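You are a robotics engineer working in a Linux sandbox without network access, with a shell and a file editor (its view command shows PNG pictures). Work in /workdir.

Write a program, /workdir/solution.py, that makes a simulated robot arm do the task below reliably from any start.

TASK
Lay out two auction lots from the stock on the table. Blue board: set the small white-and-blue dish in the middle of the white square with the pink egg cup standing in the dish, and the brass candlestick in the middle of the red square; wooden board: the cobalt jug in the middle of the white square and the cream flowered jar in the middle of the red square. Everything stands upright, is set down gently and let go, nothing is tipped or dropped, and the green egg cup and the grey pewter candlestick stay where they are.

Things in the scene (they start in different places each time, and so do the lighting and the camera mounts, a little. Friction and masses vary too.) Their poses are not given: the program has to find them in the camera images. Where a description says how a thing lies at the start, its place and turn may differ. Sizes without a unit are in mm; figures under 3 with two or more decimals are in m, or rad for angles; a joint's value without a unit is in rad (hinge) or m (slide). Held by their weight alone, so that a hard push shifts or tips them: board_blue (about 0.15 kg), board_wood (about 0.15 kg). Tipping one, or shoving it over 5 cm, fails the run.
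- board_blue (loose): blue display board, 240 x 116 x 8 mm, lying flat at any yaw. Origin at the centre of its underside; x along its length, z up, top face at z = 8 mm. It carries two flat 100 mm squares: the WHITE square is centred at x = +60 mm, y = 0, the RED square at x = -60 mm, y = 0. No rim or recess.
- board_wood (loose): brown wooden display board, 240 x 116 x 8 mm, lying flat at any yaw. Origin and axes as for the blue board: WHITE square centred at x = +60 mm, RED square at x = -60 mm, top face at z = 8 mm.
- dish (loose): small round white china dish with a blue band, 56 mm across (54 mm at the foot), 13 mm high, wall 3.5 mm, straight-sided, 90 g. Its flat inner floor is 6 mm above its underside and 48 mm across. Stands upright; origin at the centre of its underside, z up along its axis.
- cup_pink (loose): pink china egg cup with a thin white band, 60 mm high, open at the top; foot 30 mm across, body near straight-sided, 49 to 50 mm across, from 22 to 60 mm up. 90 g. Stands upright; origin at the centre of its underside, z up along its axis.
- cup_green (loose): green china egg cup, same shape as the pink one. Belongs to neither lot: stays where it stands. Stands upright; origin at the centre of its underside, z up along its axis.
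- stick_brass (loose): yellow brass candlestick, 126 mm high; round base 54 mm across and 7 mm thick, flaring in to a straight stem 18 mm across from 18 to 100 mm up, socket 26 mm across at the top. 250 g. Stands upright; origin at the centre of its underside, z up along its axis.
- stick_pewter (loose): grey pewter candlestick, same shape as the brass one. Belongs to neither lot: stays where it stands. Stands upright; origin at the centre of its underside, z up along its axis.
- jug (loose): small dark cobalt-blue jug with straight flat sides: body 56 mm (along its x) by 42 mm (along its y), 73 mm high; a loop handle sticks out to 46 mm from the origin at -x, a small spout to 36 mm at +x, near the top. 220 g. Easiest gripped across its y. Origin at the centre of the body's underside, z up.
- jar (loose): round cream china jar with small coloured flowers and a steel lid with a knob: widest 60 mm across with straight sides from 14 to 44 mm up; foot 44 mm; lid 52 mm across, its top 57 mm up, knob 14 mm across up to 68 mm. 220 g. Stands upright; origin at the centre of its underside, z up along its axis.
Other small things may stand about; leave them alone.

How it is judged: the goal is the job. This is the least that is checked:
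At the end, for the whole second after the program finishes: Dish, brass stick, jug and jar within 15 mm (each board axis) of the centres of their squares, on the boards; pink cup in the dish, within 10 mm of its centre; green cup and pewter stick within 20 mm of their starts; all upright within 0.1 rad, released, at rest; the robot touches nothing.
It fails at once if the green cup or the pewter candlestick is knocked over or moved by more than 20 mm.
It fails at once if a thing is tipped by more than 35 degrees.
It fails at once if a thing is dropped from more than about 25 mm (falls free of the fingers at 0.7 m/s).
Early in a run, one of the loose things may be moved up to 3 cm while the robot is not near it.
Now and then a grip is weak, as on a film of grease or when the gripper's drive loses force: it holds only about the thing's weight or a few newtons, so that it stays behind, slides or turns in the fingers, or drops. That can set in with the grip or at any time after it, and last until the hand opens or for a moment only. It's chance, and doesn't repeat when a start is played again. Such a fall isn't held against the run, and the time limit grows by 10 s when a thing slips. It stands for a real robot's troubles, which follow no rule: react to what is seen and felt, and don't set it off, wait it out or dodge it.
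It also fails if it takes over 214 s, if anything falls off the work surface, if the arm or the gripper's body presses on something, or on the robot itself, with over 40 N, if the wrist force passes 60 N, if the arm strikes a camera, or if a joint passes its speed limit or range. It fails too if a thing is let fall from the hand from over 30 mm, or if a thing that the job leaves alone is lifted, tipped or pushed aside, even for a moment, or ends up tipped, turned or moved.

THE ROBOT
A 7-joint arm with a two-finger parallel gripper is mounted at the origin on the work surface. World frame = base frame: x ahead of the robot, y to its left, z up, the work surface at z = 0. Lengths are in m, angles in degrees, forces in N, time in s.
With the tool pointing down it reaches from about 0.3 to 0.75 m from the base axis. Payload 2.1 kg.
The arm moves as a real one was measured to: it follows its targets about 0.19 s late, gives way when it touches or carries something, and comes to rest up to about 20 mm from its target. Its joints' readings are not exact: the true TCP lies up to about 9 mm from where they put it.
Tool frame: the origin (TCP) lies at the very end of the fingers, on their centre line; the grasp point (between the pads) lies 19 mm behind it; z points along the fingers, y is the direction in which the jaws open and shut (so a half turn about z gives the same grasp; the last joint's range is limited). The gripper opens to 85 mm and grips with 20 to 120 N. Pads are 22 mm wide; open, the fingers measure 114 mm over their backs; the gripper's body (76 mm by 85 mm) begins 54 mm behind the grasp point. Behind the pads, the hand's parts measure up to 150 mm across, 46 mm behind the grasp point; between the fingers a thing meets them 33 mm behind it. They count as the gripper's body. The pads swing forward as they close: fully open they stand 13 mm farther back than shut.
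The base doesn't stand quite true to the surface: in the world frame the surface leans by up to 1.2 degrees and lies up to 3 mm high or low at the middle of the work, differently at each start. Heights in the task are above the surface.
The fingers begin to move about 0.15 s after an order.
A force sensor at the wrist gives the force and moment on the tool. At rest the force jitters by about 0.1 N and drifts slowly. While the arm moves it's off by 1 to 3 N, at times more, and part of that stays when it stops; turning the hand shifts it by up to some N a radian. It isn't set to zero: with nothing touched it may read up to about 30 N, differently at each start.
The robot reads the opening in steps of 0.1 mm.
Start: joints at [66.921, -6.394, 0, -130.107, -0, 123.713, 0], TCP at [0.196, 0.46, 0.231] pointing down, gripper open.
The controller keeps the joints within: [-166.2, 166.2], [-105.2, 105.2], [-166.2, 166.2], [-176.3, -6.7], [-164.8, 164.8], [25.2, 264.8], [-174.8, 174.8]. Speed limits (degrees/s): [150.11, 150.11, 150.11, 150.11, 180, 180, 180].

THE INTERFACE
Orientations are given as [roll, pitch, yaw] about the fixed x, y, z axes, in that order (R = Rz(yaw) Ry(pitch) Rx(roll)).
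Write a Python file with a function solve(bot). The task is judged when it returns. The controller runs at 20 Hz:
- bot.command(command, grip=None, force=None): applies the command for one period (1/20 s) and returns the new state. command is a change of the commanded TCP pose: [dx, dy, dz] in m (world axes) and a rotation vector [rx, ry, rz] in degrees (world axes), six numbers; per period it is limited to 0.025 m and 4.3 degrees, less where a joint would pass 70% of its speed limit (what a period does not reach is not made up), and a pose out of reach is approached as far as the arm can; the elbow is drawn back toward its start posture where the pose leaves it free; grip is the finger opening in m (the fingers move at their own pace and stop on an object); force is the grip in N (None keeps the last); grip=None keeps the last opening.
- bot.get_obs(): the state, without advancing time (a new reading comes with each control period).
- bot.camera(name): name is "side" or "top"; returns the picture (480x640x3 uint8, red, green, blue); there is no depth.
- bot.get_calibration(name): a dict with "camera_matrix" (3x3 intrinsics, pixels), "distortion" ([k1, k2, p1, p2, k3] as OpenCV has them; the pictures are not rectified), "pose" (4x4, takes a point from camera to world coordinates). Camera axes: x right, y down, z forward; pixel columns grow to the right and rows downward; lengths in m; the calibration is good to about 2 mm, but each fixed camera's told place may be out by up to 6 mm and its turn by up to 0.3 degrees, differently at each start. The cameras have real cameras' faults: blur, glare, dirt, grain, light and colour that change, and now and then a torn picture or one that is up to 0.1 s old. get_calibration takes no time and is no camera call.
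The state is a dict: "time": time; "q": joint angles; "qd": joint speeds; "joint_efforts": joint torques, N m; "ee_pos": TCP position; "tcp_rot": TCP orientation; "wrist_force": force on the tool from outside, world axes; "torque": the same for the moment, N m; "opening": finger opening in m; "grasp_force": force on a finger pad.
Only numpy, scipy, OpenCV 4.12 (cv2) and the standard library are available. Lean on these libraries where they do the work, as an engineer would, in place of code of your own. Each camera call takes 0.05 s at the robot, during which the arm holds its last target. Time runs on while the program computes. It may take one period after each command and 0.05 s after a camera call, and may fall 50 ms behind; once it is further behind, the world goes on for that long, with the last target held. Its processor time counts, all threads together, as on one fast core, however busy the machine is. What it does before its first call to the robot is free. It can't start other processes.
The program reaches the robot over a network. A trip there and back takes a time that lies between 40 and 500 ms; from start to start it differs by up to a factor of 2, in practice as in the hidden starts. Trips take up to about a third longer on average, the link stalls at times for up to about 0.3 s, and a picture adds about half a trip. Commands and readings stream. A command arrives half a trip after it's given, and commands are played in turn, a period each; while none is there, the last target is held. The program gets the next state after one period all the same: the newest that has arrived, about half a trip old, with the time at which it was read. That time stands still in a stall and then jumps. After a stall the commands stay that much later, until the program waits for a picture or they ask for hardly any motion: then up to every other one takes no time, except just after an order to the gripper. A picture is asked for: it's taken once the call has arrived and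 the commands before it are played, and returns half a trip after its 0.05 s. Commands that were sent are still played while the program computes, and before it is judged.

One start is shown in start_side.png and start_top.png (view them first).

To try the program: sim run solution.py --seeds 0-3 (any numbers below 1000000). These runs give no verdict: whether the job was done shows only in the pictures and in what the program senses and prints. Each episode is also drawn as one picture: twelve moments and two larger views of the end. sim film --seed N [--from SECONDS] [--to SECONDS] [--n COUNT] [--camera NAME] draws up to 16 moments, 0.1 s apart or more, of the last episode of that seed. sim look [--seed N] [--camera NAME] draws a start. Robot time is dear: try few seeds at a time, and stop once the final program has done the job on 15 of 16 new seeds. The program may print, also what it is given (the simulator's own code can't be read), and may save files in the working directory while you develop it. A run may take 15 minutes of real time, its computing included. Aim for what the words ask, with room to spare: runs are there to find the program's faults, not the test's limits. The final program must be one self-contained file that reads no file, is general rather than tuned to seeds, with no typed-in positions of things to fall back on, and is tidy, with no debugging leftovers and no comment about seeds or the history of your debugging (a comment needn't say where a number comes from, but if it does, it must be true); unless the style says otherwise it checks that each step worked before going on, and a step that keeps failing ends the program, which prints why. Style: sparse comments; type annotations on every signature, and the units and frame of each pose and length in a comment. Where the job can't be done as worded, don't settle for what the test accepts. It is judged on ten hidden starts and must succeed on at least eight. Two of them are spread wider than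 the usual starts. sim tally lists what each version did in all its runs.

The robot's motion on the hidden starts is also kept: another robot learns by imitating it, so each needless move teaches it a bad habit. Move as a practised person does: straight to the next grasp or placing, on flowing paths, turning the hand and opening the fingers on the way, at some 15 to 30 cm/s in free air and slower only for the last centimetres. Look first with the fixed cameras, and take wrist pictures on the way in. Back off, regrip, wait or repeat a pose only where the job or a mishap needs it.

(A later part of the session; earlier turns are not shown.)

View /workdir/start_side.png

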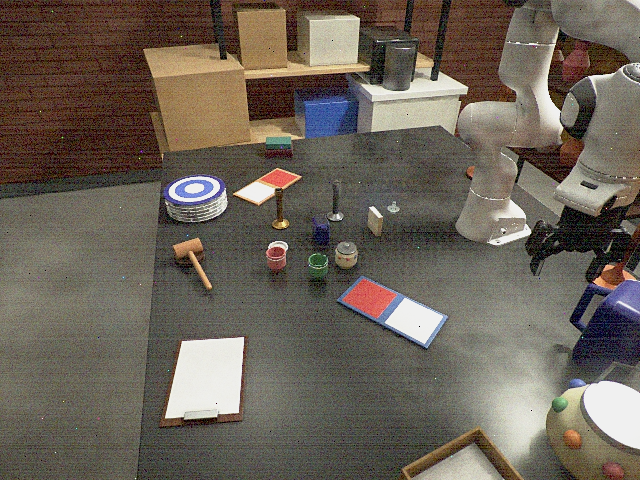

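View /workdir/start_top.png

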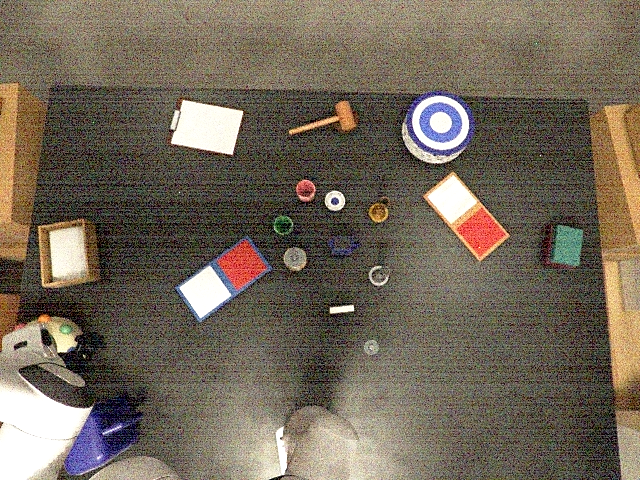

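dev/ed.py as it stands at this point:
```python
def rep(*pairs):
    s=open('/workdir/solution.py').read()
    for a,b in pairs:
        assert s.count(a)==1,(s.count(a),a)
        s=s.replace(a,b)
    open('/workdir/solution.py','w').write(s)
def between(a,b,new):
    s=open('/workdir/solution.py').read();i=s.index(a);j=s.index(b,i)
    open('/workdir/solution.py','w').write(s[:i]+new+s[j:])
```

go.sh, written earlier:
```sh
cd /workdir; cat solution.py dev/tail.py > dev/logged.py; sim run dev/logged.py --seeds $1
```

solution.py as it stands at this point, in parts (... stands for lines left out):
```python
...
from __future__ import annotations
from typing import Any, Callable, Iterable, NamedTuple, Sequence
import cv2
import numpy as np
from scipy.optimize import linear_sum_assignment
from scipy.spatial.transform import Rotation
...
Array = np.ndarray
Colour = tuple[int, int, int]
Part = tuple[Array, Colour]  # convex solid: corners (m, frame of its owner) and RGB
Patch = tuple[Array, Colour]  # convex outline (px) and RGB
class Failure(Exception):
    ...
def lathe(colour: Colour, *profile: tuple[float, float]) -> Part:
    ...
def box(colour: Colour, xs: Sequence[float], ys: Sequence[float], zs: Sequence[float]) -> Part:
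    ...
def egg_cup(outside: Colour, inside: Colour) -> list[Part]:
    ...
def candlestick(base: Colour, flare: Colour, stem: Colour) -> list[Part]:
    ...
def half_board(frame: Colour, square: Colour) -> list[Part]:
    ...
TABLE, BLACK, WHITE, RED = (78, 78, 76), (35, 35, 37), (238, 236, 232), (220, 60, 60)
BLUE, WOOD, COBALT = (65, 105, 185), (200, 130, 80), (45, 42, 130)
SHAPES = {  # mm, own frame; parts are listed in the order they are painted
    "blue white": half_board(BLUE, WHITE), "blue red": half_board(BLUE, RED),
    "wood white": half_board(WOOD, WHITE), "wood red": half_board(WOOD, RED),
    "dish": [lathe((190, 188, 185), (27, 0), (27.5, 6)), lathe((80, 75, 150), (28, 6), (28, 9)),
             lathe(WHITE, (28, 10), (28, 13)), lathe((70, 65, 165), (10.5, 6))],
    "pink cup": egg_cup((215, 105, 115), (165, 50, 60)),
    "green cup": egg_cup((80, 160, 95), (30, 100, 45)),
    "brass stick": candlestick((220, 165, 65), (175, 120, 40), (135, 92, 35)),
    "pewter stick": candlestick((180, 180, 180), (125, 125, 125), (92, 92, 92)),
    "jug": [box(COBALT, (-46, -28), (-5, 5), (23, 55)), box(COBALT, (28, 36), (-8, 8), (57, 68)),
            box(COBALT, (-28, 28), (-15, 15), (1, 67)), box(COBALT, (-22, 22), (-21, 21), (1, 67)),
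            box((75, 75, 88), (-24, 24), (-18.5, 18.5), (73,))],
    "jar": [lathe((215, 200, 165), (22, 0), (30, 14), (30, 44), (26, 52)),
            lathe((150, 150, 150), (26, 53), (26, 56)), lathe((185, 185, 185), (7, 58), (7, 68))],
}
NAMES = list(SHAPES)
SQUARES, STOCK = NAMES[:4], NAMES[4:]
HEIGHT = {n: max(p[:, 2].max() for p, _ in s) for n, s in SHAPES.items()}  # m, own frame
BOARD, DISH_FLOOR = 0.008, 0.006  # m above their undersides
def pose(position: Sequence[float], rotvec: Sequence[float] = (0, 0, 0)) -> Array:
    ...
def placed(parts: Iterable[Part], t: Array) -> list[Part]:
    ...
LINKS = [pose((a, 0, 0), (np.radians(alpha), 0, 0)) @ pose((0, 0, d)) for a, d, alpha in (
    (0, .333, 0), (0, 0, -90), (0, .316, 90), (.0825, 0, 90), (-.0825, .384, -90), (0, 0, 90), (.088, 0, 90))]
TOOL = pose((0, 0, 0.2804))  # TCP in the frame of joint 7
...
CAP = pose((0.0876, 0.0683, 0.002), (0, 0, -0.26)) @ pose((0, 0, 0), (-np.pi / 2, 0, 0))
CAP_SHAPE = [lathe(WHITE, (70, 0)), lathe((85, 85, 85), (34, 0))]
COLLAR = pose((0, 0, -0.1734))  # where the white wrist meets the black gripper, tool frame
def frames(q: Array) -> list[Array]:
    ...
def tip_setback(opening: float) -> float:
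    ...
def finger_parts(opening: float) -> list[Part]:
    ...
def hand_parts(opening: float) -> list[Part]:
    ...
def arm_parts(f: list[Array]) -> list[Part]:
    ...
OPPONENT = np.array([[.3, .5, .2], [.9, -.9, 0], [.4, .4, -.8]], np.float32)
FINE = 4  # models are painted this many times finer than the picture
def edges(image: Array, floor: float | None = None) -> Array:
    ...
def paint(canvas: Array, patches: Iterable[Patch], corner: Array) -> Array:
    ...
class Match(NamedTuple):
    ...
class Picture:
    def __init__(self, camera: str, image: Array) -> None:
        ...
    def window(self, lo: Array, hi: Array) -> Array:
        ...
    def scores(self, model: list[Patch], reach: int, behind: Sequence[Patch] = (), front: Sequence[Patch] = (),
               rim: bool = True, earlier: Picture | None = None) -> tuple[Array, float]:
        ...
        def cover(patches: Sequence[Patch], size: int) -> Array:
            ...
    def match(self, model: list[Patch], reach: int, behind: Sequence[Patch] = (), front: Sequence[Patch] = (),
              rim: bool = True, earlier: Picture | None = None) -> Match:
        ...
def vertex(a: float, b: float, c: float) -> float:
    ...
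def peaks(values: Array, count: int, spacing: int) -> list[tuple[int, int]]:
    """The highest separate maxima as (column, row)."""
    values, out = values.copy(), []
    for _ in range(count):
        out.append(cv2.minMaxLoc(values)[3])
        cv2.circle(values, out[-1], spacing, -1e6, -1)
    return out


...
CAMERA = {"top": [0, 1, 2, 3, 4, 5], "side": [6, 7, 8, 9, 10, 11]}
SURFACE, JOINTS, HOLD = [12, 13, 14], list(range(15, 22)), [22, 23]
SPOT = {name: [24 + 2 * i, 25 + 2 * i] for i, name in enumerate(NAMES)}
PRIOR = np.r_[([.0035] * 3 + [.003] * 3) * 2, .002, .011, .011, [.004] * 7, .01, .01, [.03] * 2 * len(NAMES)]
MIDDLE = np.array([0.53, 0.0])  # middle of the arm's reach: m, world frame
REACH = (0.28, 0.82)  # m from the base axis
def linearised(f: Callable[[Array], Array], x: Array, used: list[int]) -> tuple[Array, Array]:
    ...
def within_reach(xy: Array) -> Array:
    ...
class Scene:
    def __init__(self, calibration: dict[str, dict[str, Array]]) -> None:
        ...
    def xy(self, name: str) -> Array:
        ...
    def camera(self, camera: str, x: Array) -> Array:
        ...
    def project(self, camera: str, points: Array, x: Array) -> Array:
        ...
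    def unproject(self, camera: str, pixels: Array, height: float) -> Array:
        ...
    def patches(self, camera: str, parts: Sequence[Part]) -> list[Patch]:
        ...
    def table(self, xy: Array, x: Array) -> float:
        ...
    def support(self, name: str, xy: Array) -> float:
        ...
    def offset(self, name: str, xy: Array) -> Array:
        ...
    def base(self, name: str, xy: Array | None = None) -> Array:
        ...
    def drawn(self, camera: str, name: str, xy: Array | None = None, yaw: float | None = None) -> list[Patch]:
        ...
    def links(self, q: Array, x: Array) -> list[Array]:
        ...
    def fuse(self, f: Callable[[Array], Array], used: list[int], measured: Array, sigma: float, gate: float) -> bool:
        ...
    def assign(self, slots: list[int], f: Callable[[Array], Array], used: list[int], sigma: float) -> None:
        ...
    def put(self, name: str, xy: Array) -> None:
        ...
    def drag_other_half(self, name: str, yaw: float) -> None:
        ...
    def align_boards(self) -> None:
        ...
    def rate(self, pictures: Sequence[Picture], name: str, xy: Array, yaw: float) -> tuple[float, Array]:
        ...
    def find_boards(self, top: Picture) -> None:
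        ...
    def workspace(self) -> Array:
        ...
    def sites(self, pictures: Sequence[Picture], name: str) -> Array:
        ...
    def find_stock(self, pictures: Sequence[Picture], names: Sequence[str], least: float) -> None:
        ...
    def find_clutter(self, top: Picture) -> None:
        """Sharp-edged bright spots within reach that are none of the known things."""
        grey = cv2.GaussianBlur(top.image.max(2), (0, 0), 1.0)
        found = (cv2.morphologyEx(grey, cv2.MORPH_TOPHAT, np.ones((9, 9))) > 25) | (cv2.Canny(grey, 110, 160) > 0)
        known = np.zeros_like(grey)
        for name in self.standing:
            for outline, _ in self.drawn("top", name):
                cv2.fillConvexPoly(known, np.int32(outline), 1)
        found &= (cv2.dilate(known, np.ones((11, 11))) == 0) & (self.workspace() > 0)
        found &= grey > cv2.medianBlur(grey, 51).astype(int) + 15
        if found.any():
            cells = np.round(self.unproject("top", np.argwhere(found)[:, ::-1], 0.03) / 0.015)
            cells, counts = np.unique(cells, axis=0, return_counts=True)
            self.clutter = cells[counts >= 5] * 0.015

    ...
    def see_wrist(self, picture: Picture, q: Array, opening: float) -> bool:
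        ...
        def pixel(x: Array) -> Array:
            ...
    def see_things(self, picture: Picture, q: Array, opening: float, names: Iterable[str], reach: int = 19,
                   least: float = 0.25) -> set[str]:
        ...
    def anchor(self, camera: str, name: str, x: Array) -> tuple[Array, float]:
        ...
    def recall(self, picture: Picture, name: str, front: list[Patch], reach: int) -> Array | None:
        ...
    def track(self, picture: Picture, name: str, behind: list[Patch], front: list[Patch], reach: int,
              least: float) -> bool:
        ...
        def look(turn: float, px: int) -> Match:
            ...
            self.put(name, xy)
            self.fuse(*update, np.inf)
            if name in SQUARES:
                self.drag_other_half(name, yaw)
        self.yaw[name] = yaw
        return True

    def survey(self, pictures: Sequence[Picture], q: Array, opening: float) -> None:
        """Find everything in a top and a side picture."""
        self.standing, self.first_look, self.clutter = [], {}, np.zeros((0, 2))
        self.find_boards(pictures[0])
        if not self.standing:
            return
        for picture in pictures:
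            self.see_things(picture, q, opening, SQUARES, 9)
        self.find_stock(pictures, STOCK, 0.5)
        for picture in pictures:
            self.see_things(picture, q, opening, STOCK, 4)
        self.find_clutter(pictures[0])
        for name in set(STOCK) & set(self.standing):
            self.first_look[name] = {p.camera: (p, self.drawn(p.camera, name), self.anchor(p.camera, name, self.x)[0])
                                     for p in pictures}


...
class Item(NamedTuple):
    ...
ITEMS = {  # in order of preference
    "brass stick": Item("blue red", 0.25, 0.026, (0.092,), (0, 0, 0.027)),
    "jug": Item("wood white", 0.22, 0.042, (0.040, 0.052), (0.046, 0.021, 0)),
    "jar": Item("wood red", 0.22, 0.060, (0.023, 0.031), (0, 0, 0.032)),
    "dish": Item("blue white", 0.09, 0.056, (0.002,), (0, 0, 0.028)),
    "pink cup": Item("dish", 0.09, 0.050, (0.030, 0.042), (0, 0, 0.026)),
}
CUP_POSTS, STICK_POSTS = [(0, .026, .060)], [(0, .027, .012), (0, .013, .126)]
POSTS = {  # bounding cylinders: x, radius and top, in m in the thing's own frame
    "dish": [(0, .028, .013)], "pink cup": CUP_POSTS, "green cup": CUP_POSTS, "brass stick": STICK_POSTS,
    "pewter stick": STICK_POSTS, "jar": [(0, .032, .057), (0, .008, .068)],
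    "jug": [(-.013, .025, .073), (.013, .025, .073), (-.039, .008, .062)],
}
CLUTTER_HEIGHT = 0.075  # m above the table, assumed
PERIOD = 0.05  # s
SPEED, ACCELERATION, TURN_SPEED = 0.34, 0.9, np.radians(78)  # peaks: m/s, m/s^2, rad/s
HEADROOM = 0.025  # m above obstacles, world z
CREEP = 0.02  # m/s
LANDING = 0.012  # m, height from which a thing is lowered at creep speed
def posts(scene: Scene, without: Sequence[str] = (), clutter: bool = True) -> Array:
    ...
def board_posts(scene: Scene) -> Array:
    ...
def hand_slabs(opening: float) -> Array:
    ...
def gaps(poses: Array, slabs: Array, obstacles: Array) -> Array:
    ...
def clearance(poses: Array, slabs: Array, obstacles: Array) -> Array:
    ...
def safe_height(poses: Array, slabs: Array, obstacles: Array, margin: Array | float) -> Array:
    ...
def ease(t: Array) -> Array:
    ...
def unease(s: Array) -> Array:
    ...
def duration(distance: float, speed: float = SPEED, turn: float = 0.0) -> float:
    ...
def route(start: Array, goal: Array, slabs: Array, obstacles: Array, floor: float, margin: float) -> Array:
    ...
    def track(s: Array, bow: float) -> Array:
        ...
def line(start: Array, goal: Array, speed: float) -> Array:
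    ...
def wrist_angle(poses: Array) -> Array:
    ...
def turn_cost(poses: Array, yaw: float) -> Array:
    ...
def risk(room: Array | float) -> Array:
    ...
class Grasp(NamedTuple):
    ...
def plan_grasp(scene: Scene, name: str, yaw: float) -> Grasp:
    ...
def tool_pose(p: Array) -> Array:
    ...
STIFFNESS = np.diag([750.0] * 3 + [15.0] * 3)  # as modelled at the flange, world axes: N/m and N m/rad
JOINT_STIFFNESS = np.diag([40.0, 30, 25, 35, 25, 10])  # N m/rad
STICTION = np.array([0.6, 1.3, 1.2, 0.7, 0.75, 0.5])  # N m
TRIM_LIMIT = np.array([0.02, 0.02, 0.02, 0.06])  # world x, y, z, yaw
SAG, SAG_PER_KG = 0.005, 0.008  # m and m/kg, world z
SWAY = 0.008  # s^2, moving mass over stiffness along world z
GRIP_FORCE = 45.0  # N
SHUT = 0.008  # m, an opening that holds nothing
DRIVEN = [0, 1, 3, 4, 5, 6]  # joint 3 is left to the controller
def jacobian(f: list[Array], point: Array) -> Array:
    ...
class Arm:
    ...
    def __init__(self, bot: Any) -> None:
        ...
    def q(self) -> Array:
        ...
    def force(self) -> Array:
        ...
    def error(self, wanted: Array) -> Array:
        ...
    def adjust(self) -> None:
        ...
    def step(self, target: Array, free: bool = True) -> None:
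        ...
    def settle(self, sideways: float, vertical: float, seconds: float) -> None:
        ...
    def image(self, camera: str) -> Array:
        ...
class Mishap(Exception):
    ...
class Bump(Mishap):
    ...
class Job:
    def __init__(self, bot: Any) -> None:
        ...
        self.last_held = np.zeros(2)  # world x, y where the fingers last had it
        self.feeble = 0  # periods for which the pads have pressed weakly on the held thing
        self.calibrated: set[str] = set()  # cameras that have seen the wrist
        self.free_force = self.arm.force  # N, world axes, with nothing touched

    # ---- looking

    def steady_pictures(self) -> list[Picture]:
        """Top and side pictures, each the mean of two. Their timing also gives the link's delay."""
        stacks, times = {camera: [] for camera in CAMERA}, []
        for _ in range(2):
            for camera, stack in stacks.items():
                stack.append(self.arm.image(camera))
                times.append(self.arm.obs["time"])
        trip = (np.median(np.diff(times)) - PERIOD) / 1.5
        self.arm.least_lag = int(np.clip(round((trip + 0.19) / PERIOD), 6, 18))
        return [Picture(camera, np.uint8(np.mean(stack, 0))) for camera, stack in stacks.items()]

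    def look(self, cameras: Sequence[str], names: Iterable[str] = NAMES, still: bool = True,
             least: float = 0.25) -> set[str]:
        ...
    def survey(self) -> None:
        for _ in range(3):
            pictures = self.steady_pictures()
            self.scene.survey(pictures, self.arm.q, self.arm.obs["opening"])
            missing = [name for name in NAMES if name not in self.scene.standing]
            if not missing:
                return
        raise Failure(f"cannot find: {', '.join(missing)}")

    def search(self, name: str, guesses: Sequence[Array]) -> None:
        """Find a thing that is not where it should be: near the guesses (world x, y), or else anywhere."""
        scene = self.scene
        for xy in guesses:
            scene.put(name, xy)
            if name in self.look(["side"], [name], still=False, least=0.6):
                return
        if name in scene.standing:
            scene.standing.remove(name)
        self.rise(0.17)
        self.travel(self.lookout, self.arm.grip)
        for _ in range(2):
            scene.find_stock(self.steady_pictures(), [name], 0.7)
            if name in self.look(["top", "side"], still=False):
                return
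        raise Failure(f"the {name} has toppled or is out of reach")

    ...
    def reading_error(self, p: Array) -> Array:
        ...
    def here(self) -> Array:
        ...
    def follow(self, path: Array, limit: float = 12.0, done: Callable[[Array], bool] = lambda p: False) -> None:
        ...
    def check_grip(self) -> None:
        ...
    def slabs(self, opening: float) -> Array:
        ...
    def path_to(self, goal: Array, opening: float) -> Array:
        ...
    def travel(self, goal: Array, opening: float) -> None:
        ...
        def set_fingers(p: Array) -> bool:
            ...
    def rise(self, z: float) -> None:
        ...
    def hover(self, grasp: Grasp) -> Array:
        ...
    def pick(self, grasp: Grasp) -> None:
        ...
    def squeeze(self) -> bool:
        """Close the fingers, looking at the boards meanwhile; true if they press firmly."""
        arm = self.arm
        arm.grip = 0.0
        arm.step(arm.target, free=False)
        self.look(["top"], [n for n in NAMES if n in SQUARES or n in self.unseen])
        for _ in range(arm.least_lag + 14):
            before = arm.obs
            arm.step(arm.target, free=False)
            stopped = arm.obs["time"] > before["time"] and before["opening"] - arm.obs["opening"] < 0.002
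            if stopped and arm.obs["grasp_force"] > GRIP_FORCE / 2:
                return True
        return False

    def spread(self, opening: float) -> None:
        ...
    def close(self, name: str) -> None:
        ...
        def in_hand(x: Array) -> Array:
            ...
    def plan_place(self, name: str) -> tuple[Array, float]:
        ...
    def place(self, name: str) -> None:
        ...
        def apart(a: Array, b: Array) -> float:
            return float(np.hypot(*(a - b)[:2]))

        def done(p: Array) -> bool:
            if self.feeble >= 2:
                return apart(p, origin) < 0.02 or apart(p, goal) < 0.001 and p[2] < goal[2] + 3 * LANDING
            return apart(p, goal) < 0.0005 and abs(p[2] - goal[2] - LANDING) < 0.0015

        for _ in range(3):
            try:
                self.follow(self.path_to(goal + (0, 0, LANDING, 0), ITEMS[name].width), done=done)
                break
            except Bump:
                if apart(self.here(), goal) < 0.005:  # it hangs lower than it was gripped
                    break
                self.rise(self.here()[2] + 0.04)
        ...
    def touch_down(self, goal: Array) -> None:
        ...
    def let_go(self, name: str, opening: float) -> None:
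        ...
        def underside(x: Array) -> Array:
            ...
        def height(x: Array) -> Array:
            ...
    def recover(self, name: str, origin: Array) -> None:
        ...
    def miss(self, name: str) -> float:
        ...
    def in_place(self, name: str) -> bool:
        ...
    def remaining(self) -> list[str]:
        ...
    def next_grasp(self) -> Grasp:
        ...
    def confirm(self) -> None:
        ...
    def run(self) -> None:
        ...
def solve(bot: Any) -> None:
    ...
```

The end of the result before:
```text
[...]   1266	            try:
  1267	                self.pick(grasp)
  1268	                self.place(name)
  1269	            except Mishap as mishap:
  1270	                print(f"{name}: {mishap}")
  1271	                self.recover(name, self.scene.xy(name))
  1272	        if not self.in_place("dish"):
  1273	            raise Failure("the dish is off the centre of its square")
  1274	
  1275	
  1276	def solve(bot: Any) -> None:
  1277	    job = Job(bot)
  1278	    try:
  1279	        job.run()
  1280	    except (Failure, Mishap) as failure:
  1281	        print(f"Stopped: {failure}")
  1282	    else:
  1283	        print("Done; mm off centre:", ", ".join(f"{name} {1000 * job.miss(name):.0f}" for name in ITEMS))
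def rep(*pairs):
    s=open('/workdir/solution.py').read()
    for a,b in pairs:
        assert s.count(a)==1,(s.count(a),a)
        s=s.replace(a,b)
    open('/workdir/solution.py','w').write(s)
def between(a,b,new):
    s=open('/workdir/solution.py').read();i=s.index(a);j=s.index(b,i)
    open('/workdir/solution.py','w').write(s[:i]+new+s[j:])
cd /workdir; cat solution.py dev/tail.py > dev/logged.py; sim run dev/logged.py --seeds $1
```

```bash
cd /workdir && python3 - <<'E'
import sys; sys.path.insert(0,'dev')
from ed import rep
rep(('''"""Close the fingers, looking at the boards meanwhile; true if they press firmly."""''','''"""Close the fingers, looking at the goals meanwhile; true if they press firmly."""'''),
('''self.look(["top"], [n for n in NAMES if n in SQUARES or n in self.unseen])''','''self.look(["top"], [n for n in NAMES if n in (*SQUARES, "dish", *self.unseen)])'''))
E
awk 'length>120' solution.py; cp solution.py dev/v12.py; sim run solution.py --seeds 313,315
```

```text
seed 313: ran (56.86 s, 2.94 s of it while the program computed)
  peaks (forces smoothed over 0.04 s; joint_speed as a share of its limit): {'wrist_N': 8.74, 'joint_speed': 0.29}
  printed:
    Done; mm off centre: brass stick 2, jug 4, jar 0, dish 3, pink cup 4
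seed 315: ran (57.16 s, 2.52 s of it while the program computed)
  peaks (forces smoothed over 0.04 s; joint_speed as a share of its limit): {'wrist_N': 11.03, 'joint_speed': 0.47}
  printed:
    Done; mm off centre: brass stick 4, jug 3, jar 1, dish 2, pink cup 1
seed 313 drawn, picture: /workdir/pics/film_96_313.png
seed 315 drawn, picture: /workdir/pics/film_96_315.png
2 run
```

```bash
cd /workdir && sim run solution.py --seeds 400-407
```

View /workdir/pics/film_96_313.png

```text
seed 400: ran (53.28 s, 2.2 s of it while the program computed)
  peaks (forces smoothed over 0.04 s; joint_speed as a share of its limit): {'wrist_N': 9.05, 'joint_speed': 0.41}
  printed:
    Done; mm off centre: brass stick 10, jug 3, jar 2, dish 3, pink cup 4
seed 401: ran (54.37 s, 2.86 s of it while the program computed)
  peaks (forces smoothed over 0.04 s; joint_speed as a share of its limit): {'wrist_N': 10.14, 'joint_speed': 0.53}
  printed:
    Done; mm off centre: brass stick 5, jug 5, jar 3, dish 3, pink cup 2
seed 402: ran (58.56 s, 3.55 s of it while the program computed)
  peaks (forces smoothed over 0.04 s; joint_speed as a share of its limit): {'wrist_N': 8.22, 'joint_speed': 0.59}
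  printed:
    dish: the grip weakened, setting it back down
    Done; mm off centre: brass stick 2, jug 4, jar 3, dish 6, pink cup 3
seed 403: ran (53.17 s, 2.51 s of it while the program computed)
  peaks (forces smoothed over 0.04 s; joint_speed as a share of its limit): {'wrist_N': 9.92, 'joint_speed': 0.32}
  printed:
    Done; mm off centre: brass stick 6, jug 4, jar 2, dish 2, pink cup 1
seed 404: ran (48.08 s, 2.38 s of it while the program computed)
  peaks (forces smoothed over 0.04 s; joint_speed as a share of its limit): {'wrist_N': 10.1, 'joint_speed': 0.6}
  printed:
    Done; mm off centre: brass stick 2, jug 3, jar 2, dish 5, pink cup 3
seed 405: ran (8.66 s, 3.17 s of it while the program computed)
  peaks (forces smoothed over 0.04 s; joint_speed as a share of its limit): {'wrist_N': 0.05, 'joint_speed': 0.0}
  printed:
    Stopped: cannot find: jug
seed 406: ran (49.92 s, 2.79 s of it while the program computed)
  peaks (forces smoothed over 0.04 s; joint_speed as a share of its limit): {'wrist_N': 7.71, 'joint_speed': 0.43}
  printed:
    Done; mm off centre: brass stick 4, jug 1, jar 5, dish 2, pink cup 2
seed 407: ran (67.03 s, 3.07 s of it while the program computed)
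  peaks (forces smoothed over 0.04 s; joint_speed as a share of its limit): {'wrist_N': 10.5, 'joint_speed': 0.4}
  printed:
    jug: the grip weakened, setting it back down
    Done; mm off centre: brass stick 2, jug 4, jar 6, dish 3, pink cup 3
seed 400 drawn, picture: /workdir/pics/film_104_400.png
seed 401 drawn, picture: /workdir/pics/film_104_401.png
seed 402 drawn, picture: /workdir/pics/film_104_402.png
seed 403 drawn, picture: /workdir/pics/film_104_403.png
seed 404 drawn, picture: /workdir/pics/film_104_404.png
seed 406 drawn, picture: /workdir/pics/film_104_406.png
seed 407 drawn, picture: /workdir/pics/film_104_407.png
8 run
```

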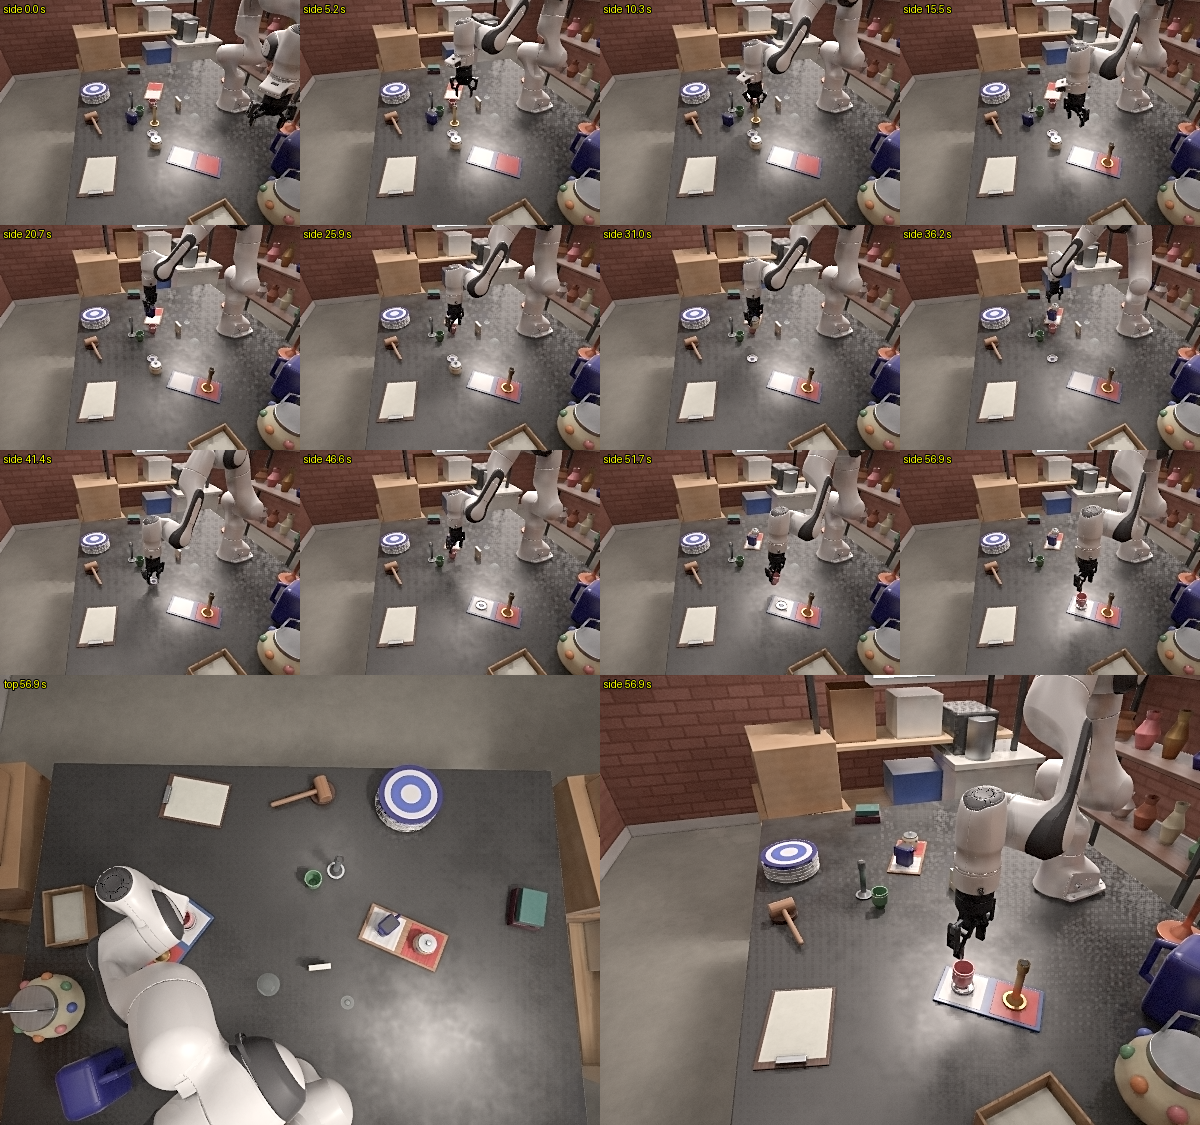

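```bash
cd /workdir && sim look --seed 405 --camera top; sim look --seed 405 --camera side; cat dev/t6.py dev/tail.py; ls dev
```

```text
picture: /workdir/pics/look_2.png
picture: /workdir/pics/look_3.png
import sys;sys.path.insert(0,'.');sys.path.insert(0,'dev')
import pickle,glob,time
from solution import *
np.set_printoptions(precision=0,suppress=True,linewidth=200)
out=[]
for i,f in enumerate(sorted(glob.glob('data/new*'))+sorted(glob.glob('data/cap*'))):
    d=pickle.load(open(f,'rb'));q=np.radians(d['obs']['q']);t=time.process_time()
    pics=[Picture(n,np.uint8(np.mean(d[n][:2],0))) for n in('top','side')]
    sc=Scene(d['cal']);sc.survey(pics,q,.085);t=time.process_time()-t
    o=cv2.resize(pics[0].image[130:380,110:530,::-1],None,fx=1.15,fy=1.15)
    for n in sc.standing:cv2.putText(o,n[:3]+(n[5] if n in SQUARES else ''),tuple(np.int32((sc.project('top',sc.base(n),sc.x)[0]-(104,130))*1.15)),0,.4,(0,255,255) if n in STOCK else(0,0,0))
    out.append(o);miss=set(NAMES)-set(sc.standing)
    low=min((pics[0].match(sc.drawn('top',n),3).score,n) for n in sc.standing)
    r=[np.linalg.norm(sc.xy(n))*1e3 for n in sc.standing];todo=list(ITEMS);rooms=[]
    while todo and not miss:
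        gs=[plan_grasp(sc,n,1.) for n in todo if ITEMS[n].goal not in todo];g=next((g for g in gs if g.room>.012),max(gs,key=lambda g:g.room))
        rooms.append('%s %.0f/%.0f'%(g.name[:3],g.room*1e3,(g.opening-ITEMS[g.name].width)*500));todo.remove(g.name);sc.x[SPOT[g.name]]=sc.xy(ITEMS[g.name].goal)
    print(i,'%.1fs'%t,miss or '','low %.2f %s'%low,'r %.0f-%.0f'%(min(r),max(r)),len(sc.clutter),rooms)
out=out[:30]+[out[0]*0]*2
cv2.imwrite('pics/a.png',np.vstack([np.hstack(out[i:i+4]) for i in range(0,32,4)]))


# ======== dev logging
import pickle, time as _time, traceback
_solve = solve
class _Bot:
    def __init__(s,b): s.b=b; s.steps=[]; s.pics=[]; s.job=None; s.ev=[]
    def get_obs(s): return s.b.get_obs()
    def get_calibration(s,n): return s.b.get_calibration(n)
    def camera(s,n):
        im=s.b.camera(n); s.pics.append((n,im,s.b.get_obs(),len(s.steps),s.job.scene.x.copy(),dict(s.job.scene.yaw),list(s.job.scene.standing))); return im
    def command(s,c,grip=None,force=None):
        o=s.b.command(c,grip=grip,force=force); a=s.job.arm
        s.steps.append([o,None,a.trim.copy(),a.drag.copy(),grip,a.sent.copy(),s.job.held]); return o
def solve(bot):
    B=_Bot(bot)
    def wrap(cls,n):
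        f=getattr(cls,n)
        def g(self,*a,**k):
            if cls is Job: B.job=self
            t=B.job.arm.obs['time']
            r=f(self,*a,**k)
            if n=='step': B.steps[-1][1]=self.target.copy()
            elif n=='put': B.ev.append((n,t,t,len(B.steps),(a[0],a[1].copy())))
            elif n=='see_wrist': B.ev.append((n,t,t,len(B.steps),(a[0].camera,r)))
            else: B.ev.append((n,t,B.job.arm.obs['time'],len(B.steps),r if n=='look' else [(x.name,x.pose,x.opening,x.room) if isinstance(x,Grasp) else x for x in a]))
            return r
        setattr(cls,n,g)
    for n in('run','survey','look','pick','close','touch_down','let_go','recover','search'): wrap(Job,n)
    wrap(Arm,'step');wrap(Scene,'put');wrap(Scene,'see_wrist')
    try: _solve(B)
    finally:
        tag='%d'%(int(abs(B.job.scene.calibration['top']['pose'][:3,3]).sum()*1e6)%100000)
        fn=f'/workdir/logs/{int(_time.time())}_{tag}.pkl'
        pickle.dump(dict(steps=B.steps,pics=B.pics,ev=B.ev,cal=B.job.scene.calibration,x=B.job.scene.x,lag=B.job.arm.lag),open(fn,'wb'));print('log',fn)
an.py
cap.py
crop.py
ed.py
err.py
faulty.py
fit.py
fit2.py
fric.py
go.sh
inject.py
lat.py
logged.py
mode.py
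mot.py
p1.py
replay.py
rp2.py
st.py
sum.py
t1.py
t2.py
t3.py
t4.py
t5.py
t6.py
t7.py
tail.py
v11.py
v12.py
view.py
view2.py
```

View /workdir/pics/look_2.png

View /workdir/pics/look_3.png

```bash
cd /workdir && cat dev/cap.py; ls data | head -60; sim tally | tail -20
```

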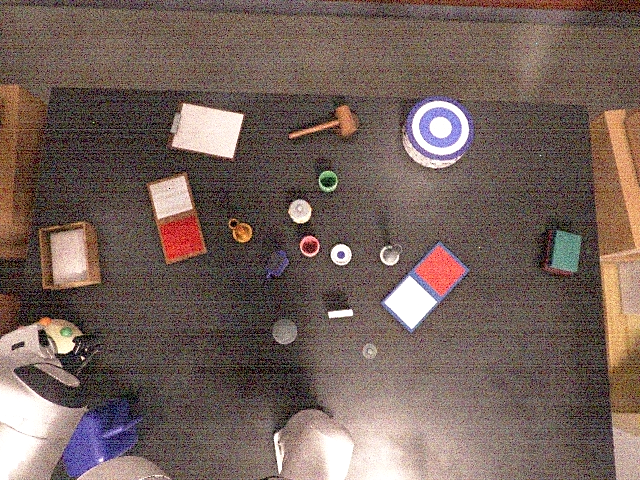

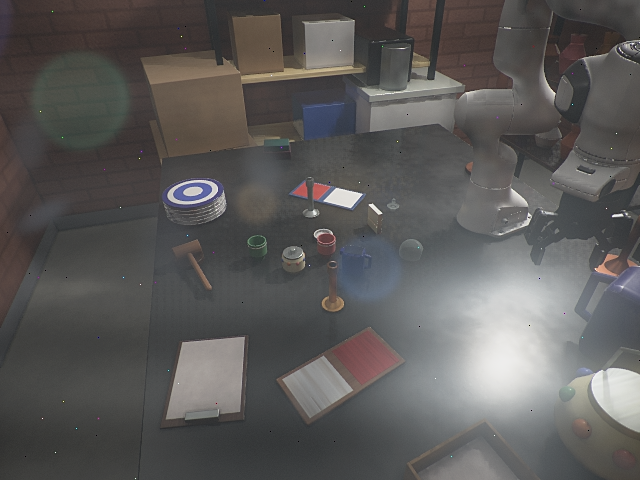

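```text
import numpy as np, pickle, time, os
def solve(bot):
    d={'obs':bot.get_obs(),'cal':{n:bot.get_calibration(n) for n in('top','side')},'top':[],'side':[],'t':[]}
    for i in range(2):
        for n in('top','side'):
            d[n].append(bot.camera(n)); d['t'].append(bot.get_obs()['time'])
    k=len(os.listdir('/workdir/data'))
    pickle.dump(d,open(f'/workdir/data/new_{time.time():.3f}.pkl','wb'))
cap_1799220180.397.pkl
cap_1799220180.460.pkl
cap_1799220194.911.pkl
cap_1799220195.677.pkl
cap_1799220196.657.pkl
cap_1799220197.951.pkl
cap_1799220206.639.pkl
cap_1799220207.960.pkl
cap_1799220209.257.pkl
cap_1799220210.536.pkl
cap_1799220217.234.pkl
cap_1799220218.229.pkl
mot_1799220413.pkl
new_1799222147.460.pkl
new_1799222148.148.pkl
new_1799222148.454.pkl
new_1799222149.165.pkl
new_1799222156.188.pkl
new_1799222157.725.pkl
new_1799222158.035.pkl
new_1799222158.828.pkl
new_1799222165.784.pkl
new_1799222168.156.pkl
new_1799222168.206.pkl
new_1799222168.366.pkl
new_1799222175.026.pkl
new_1799222177.604.pkl
new_1799222177.824.pkl
new_1799222178.450.pkl
new_1799222184.661.pkl
new_1799222187.121.pkl
new_1799222187.966.pkl
new_1799222189.261.pkl
new_1799222194.571.pkl
new_1799222197.160.pkl
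new_1799222197.774.pkl
new_1799222199.801.pkl
new_1799222204.613.pkl
new_1799222207.214.pkl
new_1799222208.247.pkl
new_1799222209.634.pkl
new_1799222214.053.pkl
new_1799222215.806.pkl
versions 1-1: 12 runs
version 2, dev/mot.py: 1 runs, on seeds 0; peak wrist force 20 N, highest fall 0 mm, largest shift of a thing to be left alone 0 mm
version 3, dev/logged.py: 1 runs, on seeds 0; peak wrist force 17 N, highest fall 0 mm, largest shift of a thing to be left alone 0 mm
version 4, dev/logged.py: 4 runs, on seeds 1-4; peak wrist force 17 N, highest fall 0 mm, largest shift of a thing to be left alone 0 mm
version 5, dev/logged.py: 8 runs, on seeds 5-12; peak wrist force 15 N, highest fall 0 mm, largest shift of a thing to be left alone 0 mm
version 6, dev/logged.py: 4 runs, on seeds 13-16; peak wrist force 10 N, highest fall 0 mm, largest shift of a thing to be left alone 0 mm
version 7, dev/cap.py: 30 runs, on seeds 100-129; peak wrist force 0 N, highest fall 0 mm, largest shift of a thing to be left alone 0 mm
version 8, dev/faulty.py: 4 runs, on seeds 122-125; peak wrist force 12 N, highest fall 87 mm, largest shift of a thing to be left alone 0 mm
version 9, solution.py: 8 runs, on seeds 200-207; peak wrist force 11 N, highest fall 0 mm, largest shift of a thing to be left alone 0 mm
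version 10, dev/logged.py: 4 runs, on seeds 200,203-204,207; peak wrist force 11 N, highest fall 0 mm, largest shift of a thing to be left alone 0 mm
version 11, solution.py: 16 runs, on seeds 300-315; peak wrist force 16 N, highest fall 0 mm, largest shift of a thing to be left alone 0 mm
version 12, dev/logged.py: 2 runs, on seeds 313,315; peak wrist force 16 N, highest fall 0 mm, largest shift of a thing to be left alone 0 mm
version 13, solution.py as it stands: 10 runs, on seeds 313,315,400-407; peak wrist force 11 N, highest fall 0 mm, largest shift of a thing to be left alone 0 mm
```

```bash
cd /workdir && sed 's/range(2)/range(6)/; s/new_/hard_/' dev/cap.py > dev/cap2.py && sim run dev/cap2.py --seeds 405 | head -3; cat > dev/t8.py <<'E'
import sys;sys.path.insert(0,'.')
import pickle,glob
from solution import *
np.set_printoptions(precision=3,suppress=True,linewidth=200)
d=pickle.load(open(sorted(glob.glob('data/hard*'))[0],'rb'));q=np.radians(d['obs']['q'])
ims=[]
for sl in (slice(0,2),slice(2,4),slice(0,4),slice(0,6)):
    pics=[Picture(n,np.uint8(np.mean(d[n][sl],0))) for n in('top','side')]
    sc=Scene(d['cal']);sc.survey(pics,q,.085);print(sl,set(NAMES)-set(sc.standing),len(sc.clutter))
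    for g in sc.sites(pics,'jug'):
        r=max(((*sc.rate(pics,'jug',g,a),a) for a in np.radians(np.arange(0,360,20))),key=lambda f:f[0])
        print('  ',g,sc.project('top',np.r_[g,.036],sc.x),r, pics[0].match(sc.drawn('top','jug',r[1],r[2]),3).score)
    ims.append(np.vstack([cv2.resize(pics[0].image[220:310,230:320,::-1],None,fx=3.5,fy=3.5),cv2.resize(pics[1].image[220:310,310:400,::-1],None,fx=3.5,fy=3.5)]))
cv2.imwrite('pics/a.png',np.hstack(ims))
E
python3 dev/t8.py
```

View /workdir/pics/a.png

```text
seed 405: ran (5.49 s)
  peaks (forces smoothed over 0.04 s; joint_speed as a share of its limit): {'wrist_N': 0.05, 'joint_speed': 0.0}
1 run
slice(0, 2, None) {'jug'} 148
   [0.455 0.085] [[282.077 259.112]] (0.4912728875875473, array([0.444, 0.102]), np.float64(5.585053606381854)) 0.3148192763328552
   [0.41 0.11] [[271.823 275.725]] (0.2806343108415603, array([0.442, 0.096]), np.float64(0.0)) 0.14400982856750488
   [ 0.5  -0.64] [[549.466 250.418]] (0.23353644609451293, array([ 0.481, -0.653]), np.float64(4.537856055185257)) 0.1121116355061531
slice(2, 4, None) {'jug'} 149
   [0.455 0.09 ] [[280.246 259.117]] (0.460465706884861, array([0.445, 0.103]), np.float64(5.585053606381854)) 0.3011745512485504
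   [0.405 0.1  ] [[275.577 277.789]] (0.19877293556928632, array([0.437, 0.098]), np.float64(3.141592653589793)) 0.0
   [ 0.495 -0.645] [[551.407 252.324]] (0.24634207785129547, array([ 0.483, -0.652]), np.float64(1.3962634015954636)) 0.1259167492389679
slice(0, 4, None) set() 134
   [0.455 0.085] [[282.128 259.162]] (0.5439188301563262, array([0.445, 0.103]), np.float64(5.585053606381854)) 0.36188170313835144
   [0.41 0.11] [[271.876 275.775]] (0.29927081167697905, array([0.443, 0.097]), np.float64(0.0)) 0.1721729040145874
   [ 0.5  -0.64] [[549.513 250.446]] (0.2547674775123596, array([ 0.482, -0.652]), np.float64(1.3962634015954636)) 0.1357545405626297
slice(0, 6, None) set() 129
   [0.455 0.085] [[282.14  259.174]] (0.5785142630338669, array([0.445, 0.102]), np.float64(5.585053606381854)) 0.3957247734069824
   [0.41 0.11] [[271.887 275.787]] (0.14954629372805356, array([0.412, 0.143]), np.float64(1.7453292519943295)) 0.14588578045368195
   [ 0.5  -0.64] [[549.532 250.458]] (0.2515508651733398, array([ 0.528, -0.655]), np.float64(0.0)) 0.1197514533996582
```

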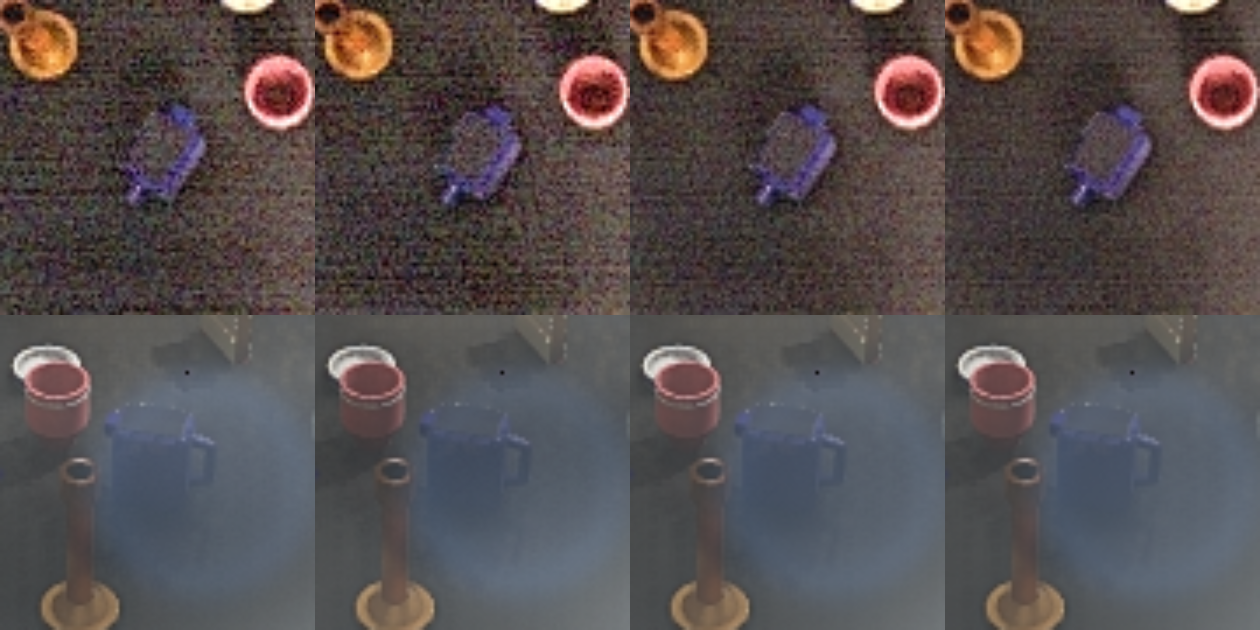

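```bash
cd /workdir && python3 dev/t6.py | cut -c1-90; cat > dev/t9.py <<'E'
import sys;sys.path.insert(0,'.')
import pickle,glob
from solution import *
d=pickle.load(open(sorted(glob.glob('data/hard*'))[0],'rb'));q=np.radians(d['obs']['q'])
ims=[]
for sl in (slice(0,2),slice(0,4)):
    pics=[Picture(n,np.uint8(np.mean(d[n][sl],0))) for n in('top','side')]
    sc=Scene(d['cal']);sc.survey(pics,q,.085)
    o=pics[0].image[...,::-1].copy()
    for xy in sc.clutter: cv2.circle(o,tuple(np.int32(sc.project('top',np.r_[xy,.03],sc.x)[0])),1,(0,255,0),-1)
    ims.append(o)
cv2.imwrite('pics/a.png',np.hstack(ims))
E
python3 dev/t9.py
```

View /workdir/pics/a.png

```text
0 1.9s  low 0.73 jug r 445-702 124 ['bra 52/16', 'jug 32/16', 'jar 26/13', 'dis 22/15', 'p
1 1.9s  low 0.57 jar r 477-690 102 ['bra 29/16', 'jug 87/16', 'jar 20/13', 'dis 47/15', 'p
2 1.9s  low 0.64 jug r 440-687 123 ['bra 51/16', 'jug 31/16', 'jar 52/13', 'dis 100/15', '
3 1.8s  low 0.79 jug r 444-679 82 ['bra 32/16', 'jug 36/16', 'jar 30/13', 'dis 22/15', 'pi
4 1.9s  low 0.69 jug r 452-730 159 ['bra 66/16', 'jug 34/16', 'jar 26/13', 'dis 26/15', 'p
5 2.0s  low 0.68 jug r 462-690 95 ['bra 34/16', 'jug 28/16', 'jar 25/13', 'dis 30/15', 'pi
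6 2.0s  low 0.65 jug r 482-710 110 ['bra 33/16', 'jug 47/16', 'jar 24/13', 'dis 43/15', 'p
7 2.2s  low 0.76 jug r 482-626 130 ['bra 27/16', 'jug 29/16', 'jar 22/13', 'dis 60/15', 'p
8 1.9s  low 0.54 jar r 428-695 92 ['bra 68/16', 'jug 28/16', 'jar 40/13', 'dis 100/15', 'p
9 2.0s  low 0.61 blue white r 452-706 111 ['bra 80/16', 'jug 42/16', 'jar 69/13', 'dis 66/
10 2.0s  low 0.71 jug r 429-684 139 ['bra 79/16', 'jug 29/16', 'jar 39/13', 'dis 17/15', '
11 1.9s  low 0.78 brass stick r 439-704 106 ['bra 80/16', 'jug 36/16', 'jar 56/13', 'dis 3
12 2.0s  low 0.54 jug r 461-708 100 ['bra 44/16', 'jug 38/16', 'jar 30/13', 'dis 42/15', '
13 1.7s  low 0.68 jug r 434-698 107 ['bra 55/16', 'jug 30/16', 'jar 40/13', 'dis 100/15', 
14 1.8s  low 0.80 jug r 401-724 119 ['bra 65/16', 'jug 49/16', 'jar 25/13', 'dis 47/15', '
15 2.0s  low 0.49 jug r 428-696 81 ['bra 66/16', 'jug 35/16', 'jar 47/13', 'dis 24/15', 'p
16 2.1s  low 0.61 jug r 437-717 86 ['bra 36/16', 'jug 39/16', 'jar 38/13', 'dis 31/15', 'p
17 2.0s  low 0.53 jug r 451-713 104 ['bra 37/16', 'jug 44/16', 'jar 100/13', 'dis 100/15',
18 1.7s  low 0.68 wood white r 444-698 81 ['bra 63/16', 'jug 25/16', 'jar 26/13', 'dis 74/
19 2.0s  low 0.78 jug r 450-676 120 ['bra 50/16', 'jug 41/16', 'jar 24/13', 'dis 70/15', '
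20 1.6s  low 0.46 jug r 413-696 98 ['bra 24/16', 'jar 15/13', 'jug 33/16', 'dis 28/15', 'p
21 2.1s  low 0.53 jug r 484-739 108 ['bra 42/16', 'jug 38/16', 'jar 28/13', 'dis 37/15', '
22 1.8s  low 0.57 jug r 489-680 99 ['bra 32/16', 'jug 31/16', 'jar 27/13', 'dis 80/15', 'p
23 1.6s  low 0.43 jug r 454-688 99 ['bra 24/16', 'jug 39/16', 'jar 22/13', 'dis 20/15', 'p
24 1.6s  low 0.69 jug r 454-699 107 ['bra 34/16', 'jug 35/16', 'jar 94/13', 'dis 21/15', '
25 1.5s  low 0.45 jug r 451-766 96 ['bra 49/16', 'jug 50/16', 'jar 51/13', 'dis 28/15', 'p
26 1.6s  low 0.47 jar r 441-720 83 ['bra 32/16', 'jug 64/16', 'jar 51/13', 'dis 11/12', 'p
27 1.8s  low 0.65 jar r 438-685 93 ['bra 59/16', 'jug 34/16', 'jar 26/13', 'dis 87/15', 'p
28 1.4s  low 0.78 jug r 445-689 131 ['bra 33/16', 'jug 78/16', 'jar 91/13', 'dis 18/15', '
29 1.6s  low 0.75 brass stick r 455-671 110 ['bra 54/16', 'jug 49/16', 'jar 25/13', 'dis 2
30 1.8s  low 0.80 jug r 411-686 109 ['bra 48/16', 'jug 17/16', 'jar 26/13', 'dis 47/15', '
31 1.9s  low 0.72 jar r 442-708 114 ['bra 66/16', 'jug 37/16', 'jar 38/13', 'dis 46/15', '
32 1.7s  low 0.52 jug r 490-697 116 ['bra 25/16', 'jug 35/16', 'jar 57/13', 'dis 26/15', '
33 1.3s  low 0.67 wood white r 509-739 93 ['bra 57/16', 'jug 51/16', 'jar 19/13', 'dis 57/
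34 1.3s  low 0.68 jug r 463-702 107 ['bra 30/16', 'jug 86/16', 'jar 30/13', 'dis 38/15', '
35 1.2s  low 0.77 jug r 457-727 135 ['bra 88/16', 'jug 89/16', 'jar 26/13', 'dis 23/15', '
36 1.2s  low 0.40 jug r 448-713 117 ['bra 33/16', 'jug 100/16', 'jar 25/13', 'dis 60/15', 
37 1.2s  low 0.69 jar r 434-699 105 ['bra 34/16', 'jug 61/16', 'jar 21/13', 'dis 21/15', '
38 1.3s  low 0.70 jug r 458-662 108 ['bra 79/16', 'jug 31/16', 'jar 27/13', 'dis 71/15', '
39 1.1s  low 0.48 wood white r 462-666 82 ['bra 32/16', 'jug 29/16', 'jar 77/13', 'dis 20/
40 1.0s  low 0.53 jug r 431-716 133 ['bra 21/16', 'jug 30/16', 'jar 28/13', 'dis 20/15', '
41 1.1s  low 0.62 wood white r 469-674 47 ['bra 32/16', 'jug 44/16', 'jar 31/13', 'dis 75/
```

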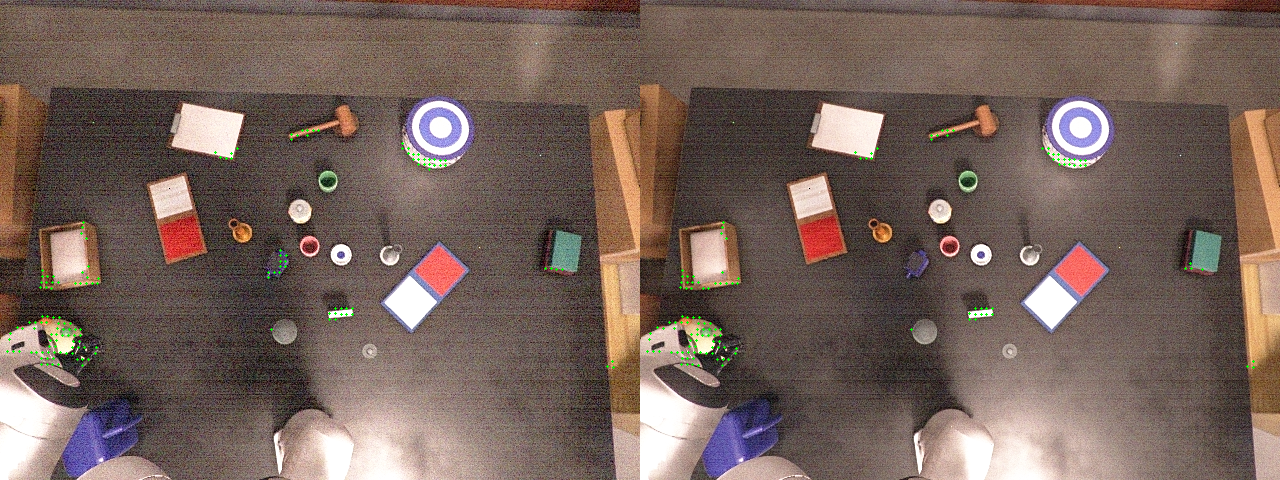

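```bash
cd /workdir && python3 - <<'E'
import sys; sys.path.insert(0,'dev')
from ed import rep
rep(('''    def survey(self, pictures: Sequence[Picture], q: Array, opening: float) -> None:
        """Find everything in a top and a side picture."""''','''    def survey(self, pictures: Sequence[Picture], q: Array, opening: float, least: float = 0.5) -> None:
        """Find everything in a top and a side picture, the stock with at least this score."""'''),
('self.find_stock(pictures, STOCK, 0.5)','self.find_stock(pictures, STOCK, least)'),
('''    def steady_pictures(self) -> list[Picture]:
        """Top and side pictures, each the mean of two. Their''','''    def steady_pictures(self, count: int) -> list[Picture]:
        """Top and side pictures, each the mean of `count`. Their'''),
('''        for _ in range(2):
            for camera, stack''','''        for _ in range(count):
            for camera, stack'''),
('''        for _ in range(3):
            pictures = self.steady_pictures()
            self.scene.survey(pictures, self.arm.q, self.arm.obs["opening"])''','''        for count, least in ((2, 0.5), (4, 0.42), (8, 0.33)):  # grain and haze call for more pictures
            self.scene.survey(self.steady_pictures(count), self.arm.q, self.arm.obs["opening"], least)'''),
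('''        for _ in range(2):
            scene.find_stock(self.steady_pictures(), [name], 0.7)''','''        for count, least in ((2, 0.7), (4, 0.5 if name == "jug" else 0.7)):  # the dark jug shows faintly
            scene.find_stock(self.steady_pictures(count), [name], least)'''))
E
cat > dev/t10.py <<'E'
import sys;sys.path.insert(0,'.')
import pickle,glob
from solution import *
d=pickle.load(open(sorted(glob.glob('data/hard*'))[0],'rb'));sc=Scene(d['cal'])
b=sc.unproject('top',np.array([[285,331],[297,331],[370,351]]),.03);print(b,np.linalg.norm(b,axis=1))
for f in sorted(glob.glob('logs/*.pkl')):
    L=pickle.load(open(f,'rb'));p=np.array([s[0]['ee_pos'] for s in L['steps']])
    dd=np.linalg.norm(p[:,:2]-b[0],axis=1);i=dd.argmin();print('%.0f z%.0f %s'%(dd[i]*1e3,p[i,2]*1e3,L['steps'][i][6]),end=' | ')
xs=[]
for f in sorted(glob.glob('data/new*'))+sorted(glob.glob('data/cap*')):
    d=pickle.load(open(f,'rb'));pics=[Picture(n,np.uint8(np.mean(d[n][:2],0))) for n in('top','side')]
    sc=Scene(d['cal']);sc.survey(pics,np.radians(d['obs']['q']),.085)
    m=99
    for n,it in ITEMS.items():
        g=it.goal if it.goal!='dish' else 'blue white'
        for other in [sc.xy(n)]+[sc.xy(k) for k in ITEMS]:
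            s=np.linspace(0,1,50)[:,None];m=min(m,np.linalg.norm(other*s+(1-s)*sc.xy(g)-b[0],axis=1).min())
    xs.append((round(m*1e3),int((np.linalg.norm(sc.clutter-b[0],axis=1)<.04).sum())))
print();print(sorted(xs))
E
python3 dev/t10.py
```

```text
[[ 0.26825428  0.0681166 ]
 [ 0.2691612   0.03698049]
 [ 0.22334759 -0.15378377]] [0.27676746 0.27168973 0.27117078]
110 z227 None | 167 z102 dish | 86 z231 None | 180 z99 None | 175 z229 None | 154 z228 None | 255 z186 pink cup | 240 z146 None | 163 z228 None | 148 z42 dish | 132 z227 None | 122 z228 None | 197 z230 None | 199 z232 None | 179 z97 None | 143 z230 None | 223 z233 None | 185 z232 None | 268 z234 None | 200 z47 jug | 71 z235 None | 160 z231 None | 142 z230 None | 177 z231 None | 132 z228 None | 176 z231 None | 157 z140 dish | 
[(122, 0), (123, 1), (132, 2), (138, 3), (141, 0), (141, 0), (142, 0), (145, 2), (151, 0), (155, 0), (158, 3), (159, 0), (159, 0), (160, 0), (161, 1), (162, 2), (165, 0), (165, 2), (168, 1), (169, 0), (176, 0), (176, 3), (178, 1), (179, 1), (184, 2), (185, 1), (192, 2), (195, 2), (199, 3), (201, 1), (206, 2), (207, 0), (213, 0), (213, 3), (214, 0), (217, 2), (218, 0), (221, 2), (224, 1), (225, 2), (242, 1), (263, 0)]
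```

```bash
cd /workdir && python3 - <<'E'
import sys; sys.path.insert(0,'dev')
from ed import rep
rep(('''"""Sharp-edged bright spots within reach that are none of the known things."""''','''"""Sharp-edged bright spots that are none of the known things, and the rim of the unsearched inner ground."""'''),
('''        if found.any():
            cells = np.round''','''        rim = np.radians(np.arange(-60, 61, 4))
        self.clutter = (REACH[0] + 0.015) * np.c_[np.cos(rim), np.sin(rim)]
        if found.any():
            cells = np.round'''),
('self.clutter = cells[counts >= 5] * 0.015','self.clutter = np.vstack([self.clutter, cells[counts >= 5] * 0.015])'))
E
awk 'length>120' solution.py; bash dev/go.sh 405
```

```text
seed 405: ran (57.58 s, 3.98 s of it while the program computed)
  peaks (forces smoothed over 0.04 s; joint_speed as a share of its limit): {'wrist_N': 8.87, 'joint_speed': 0.6}
  printed:
    Done; mm off centre: brass stick 9, jug 1, jar 4, dish 2, pink cup 1
    log /workdir/logs/1799224816_99129.pkl
seed 405 drawn, picture: /workdir/pics/film_106_405.png
1 run
```

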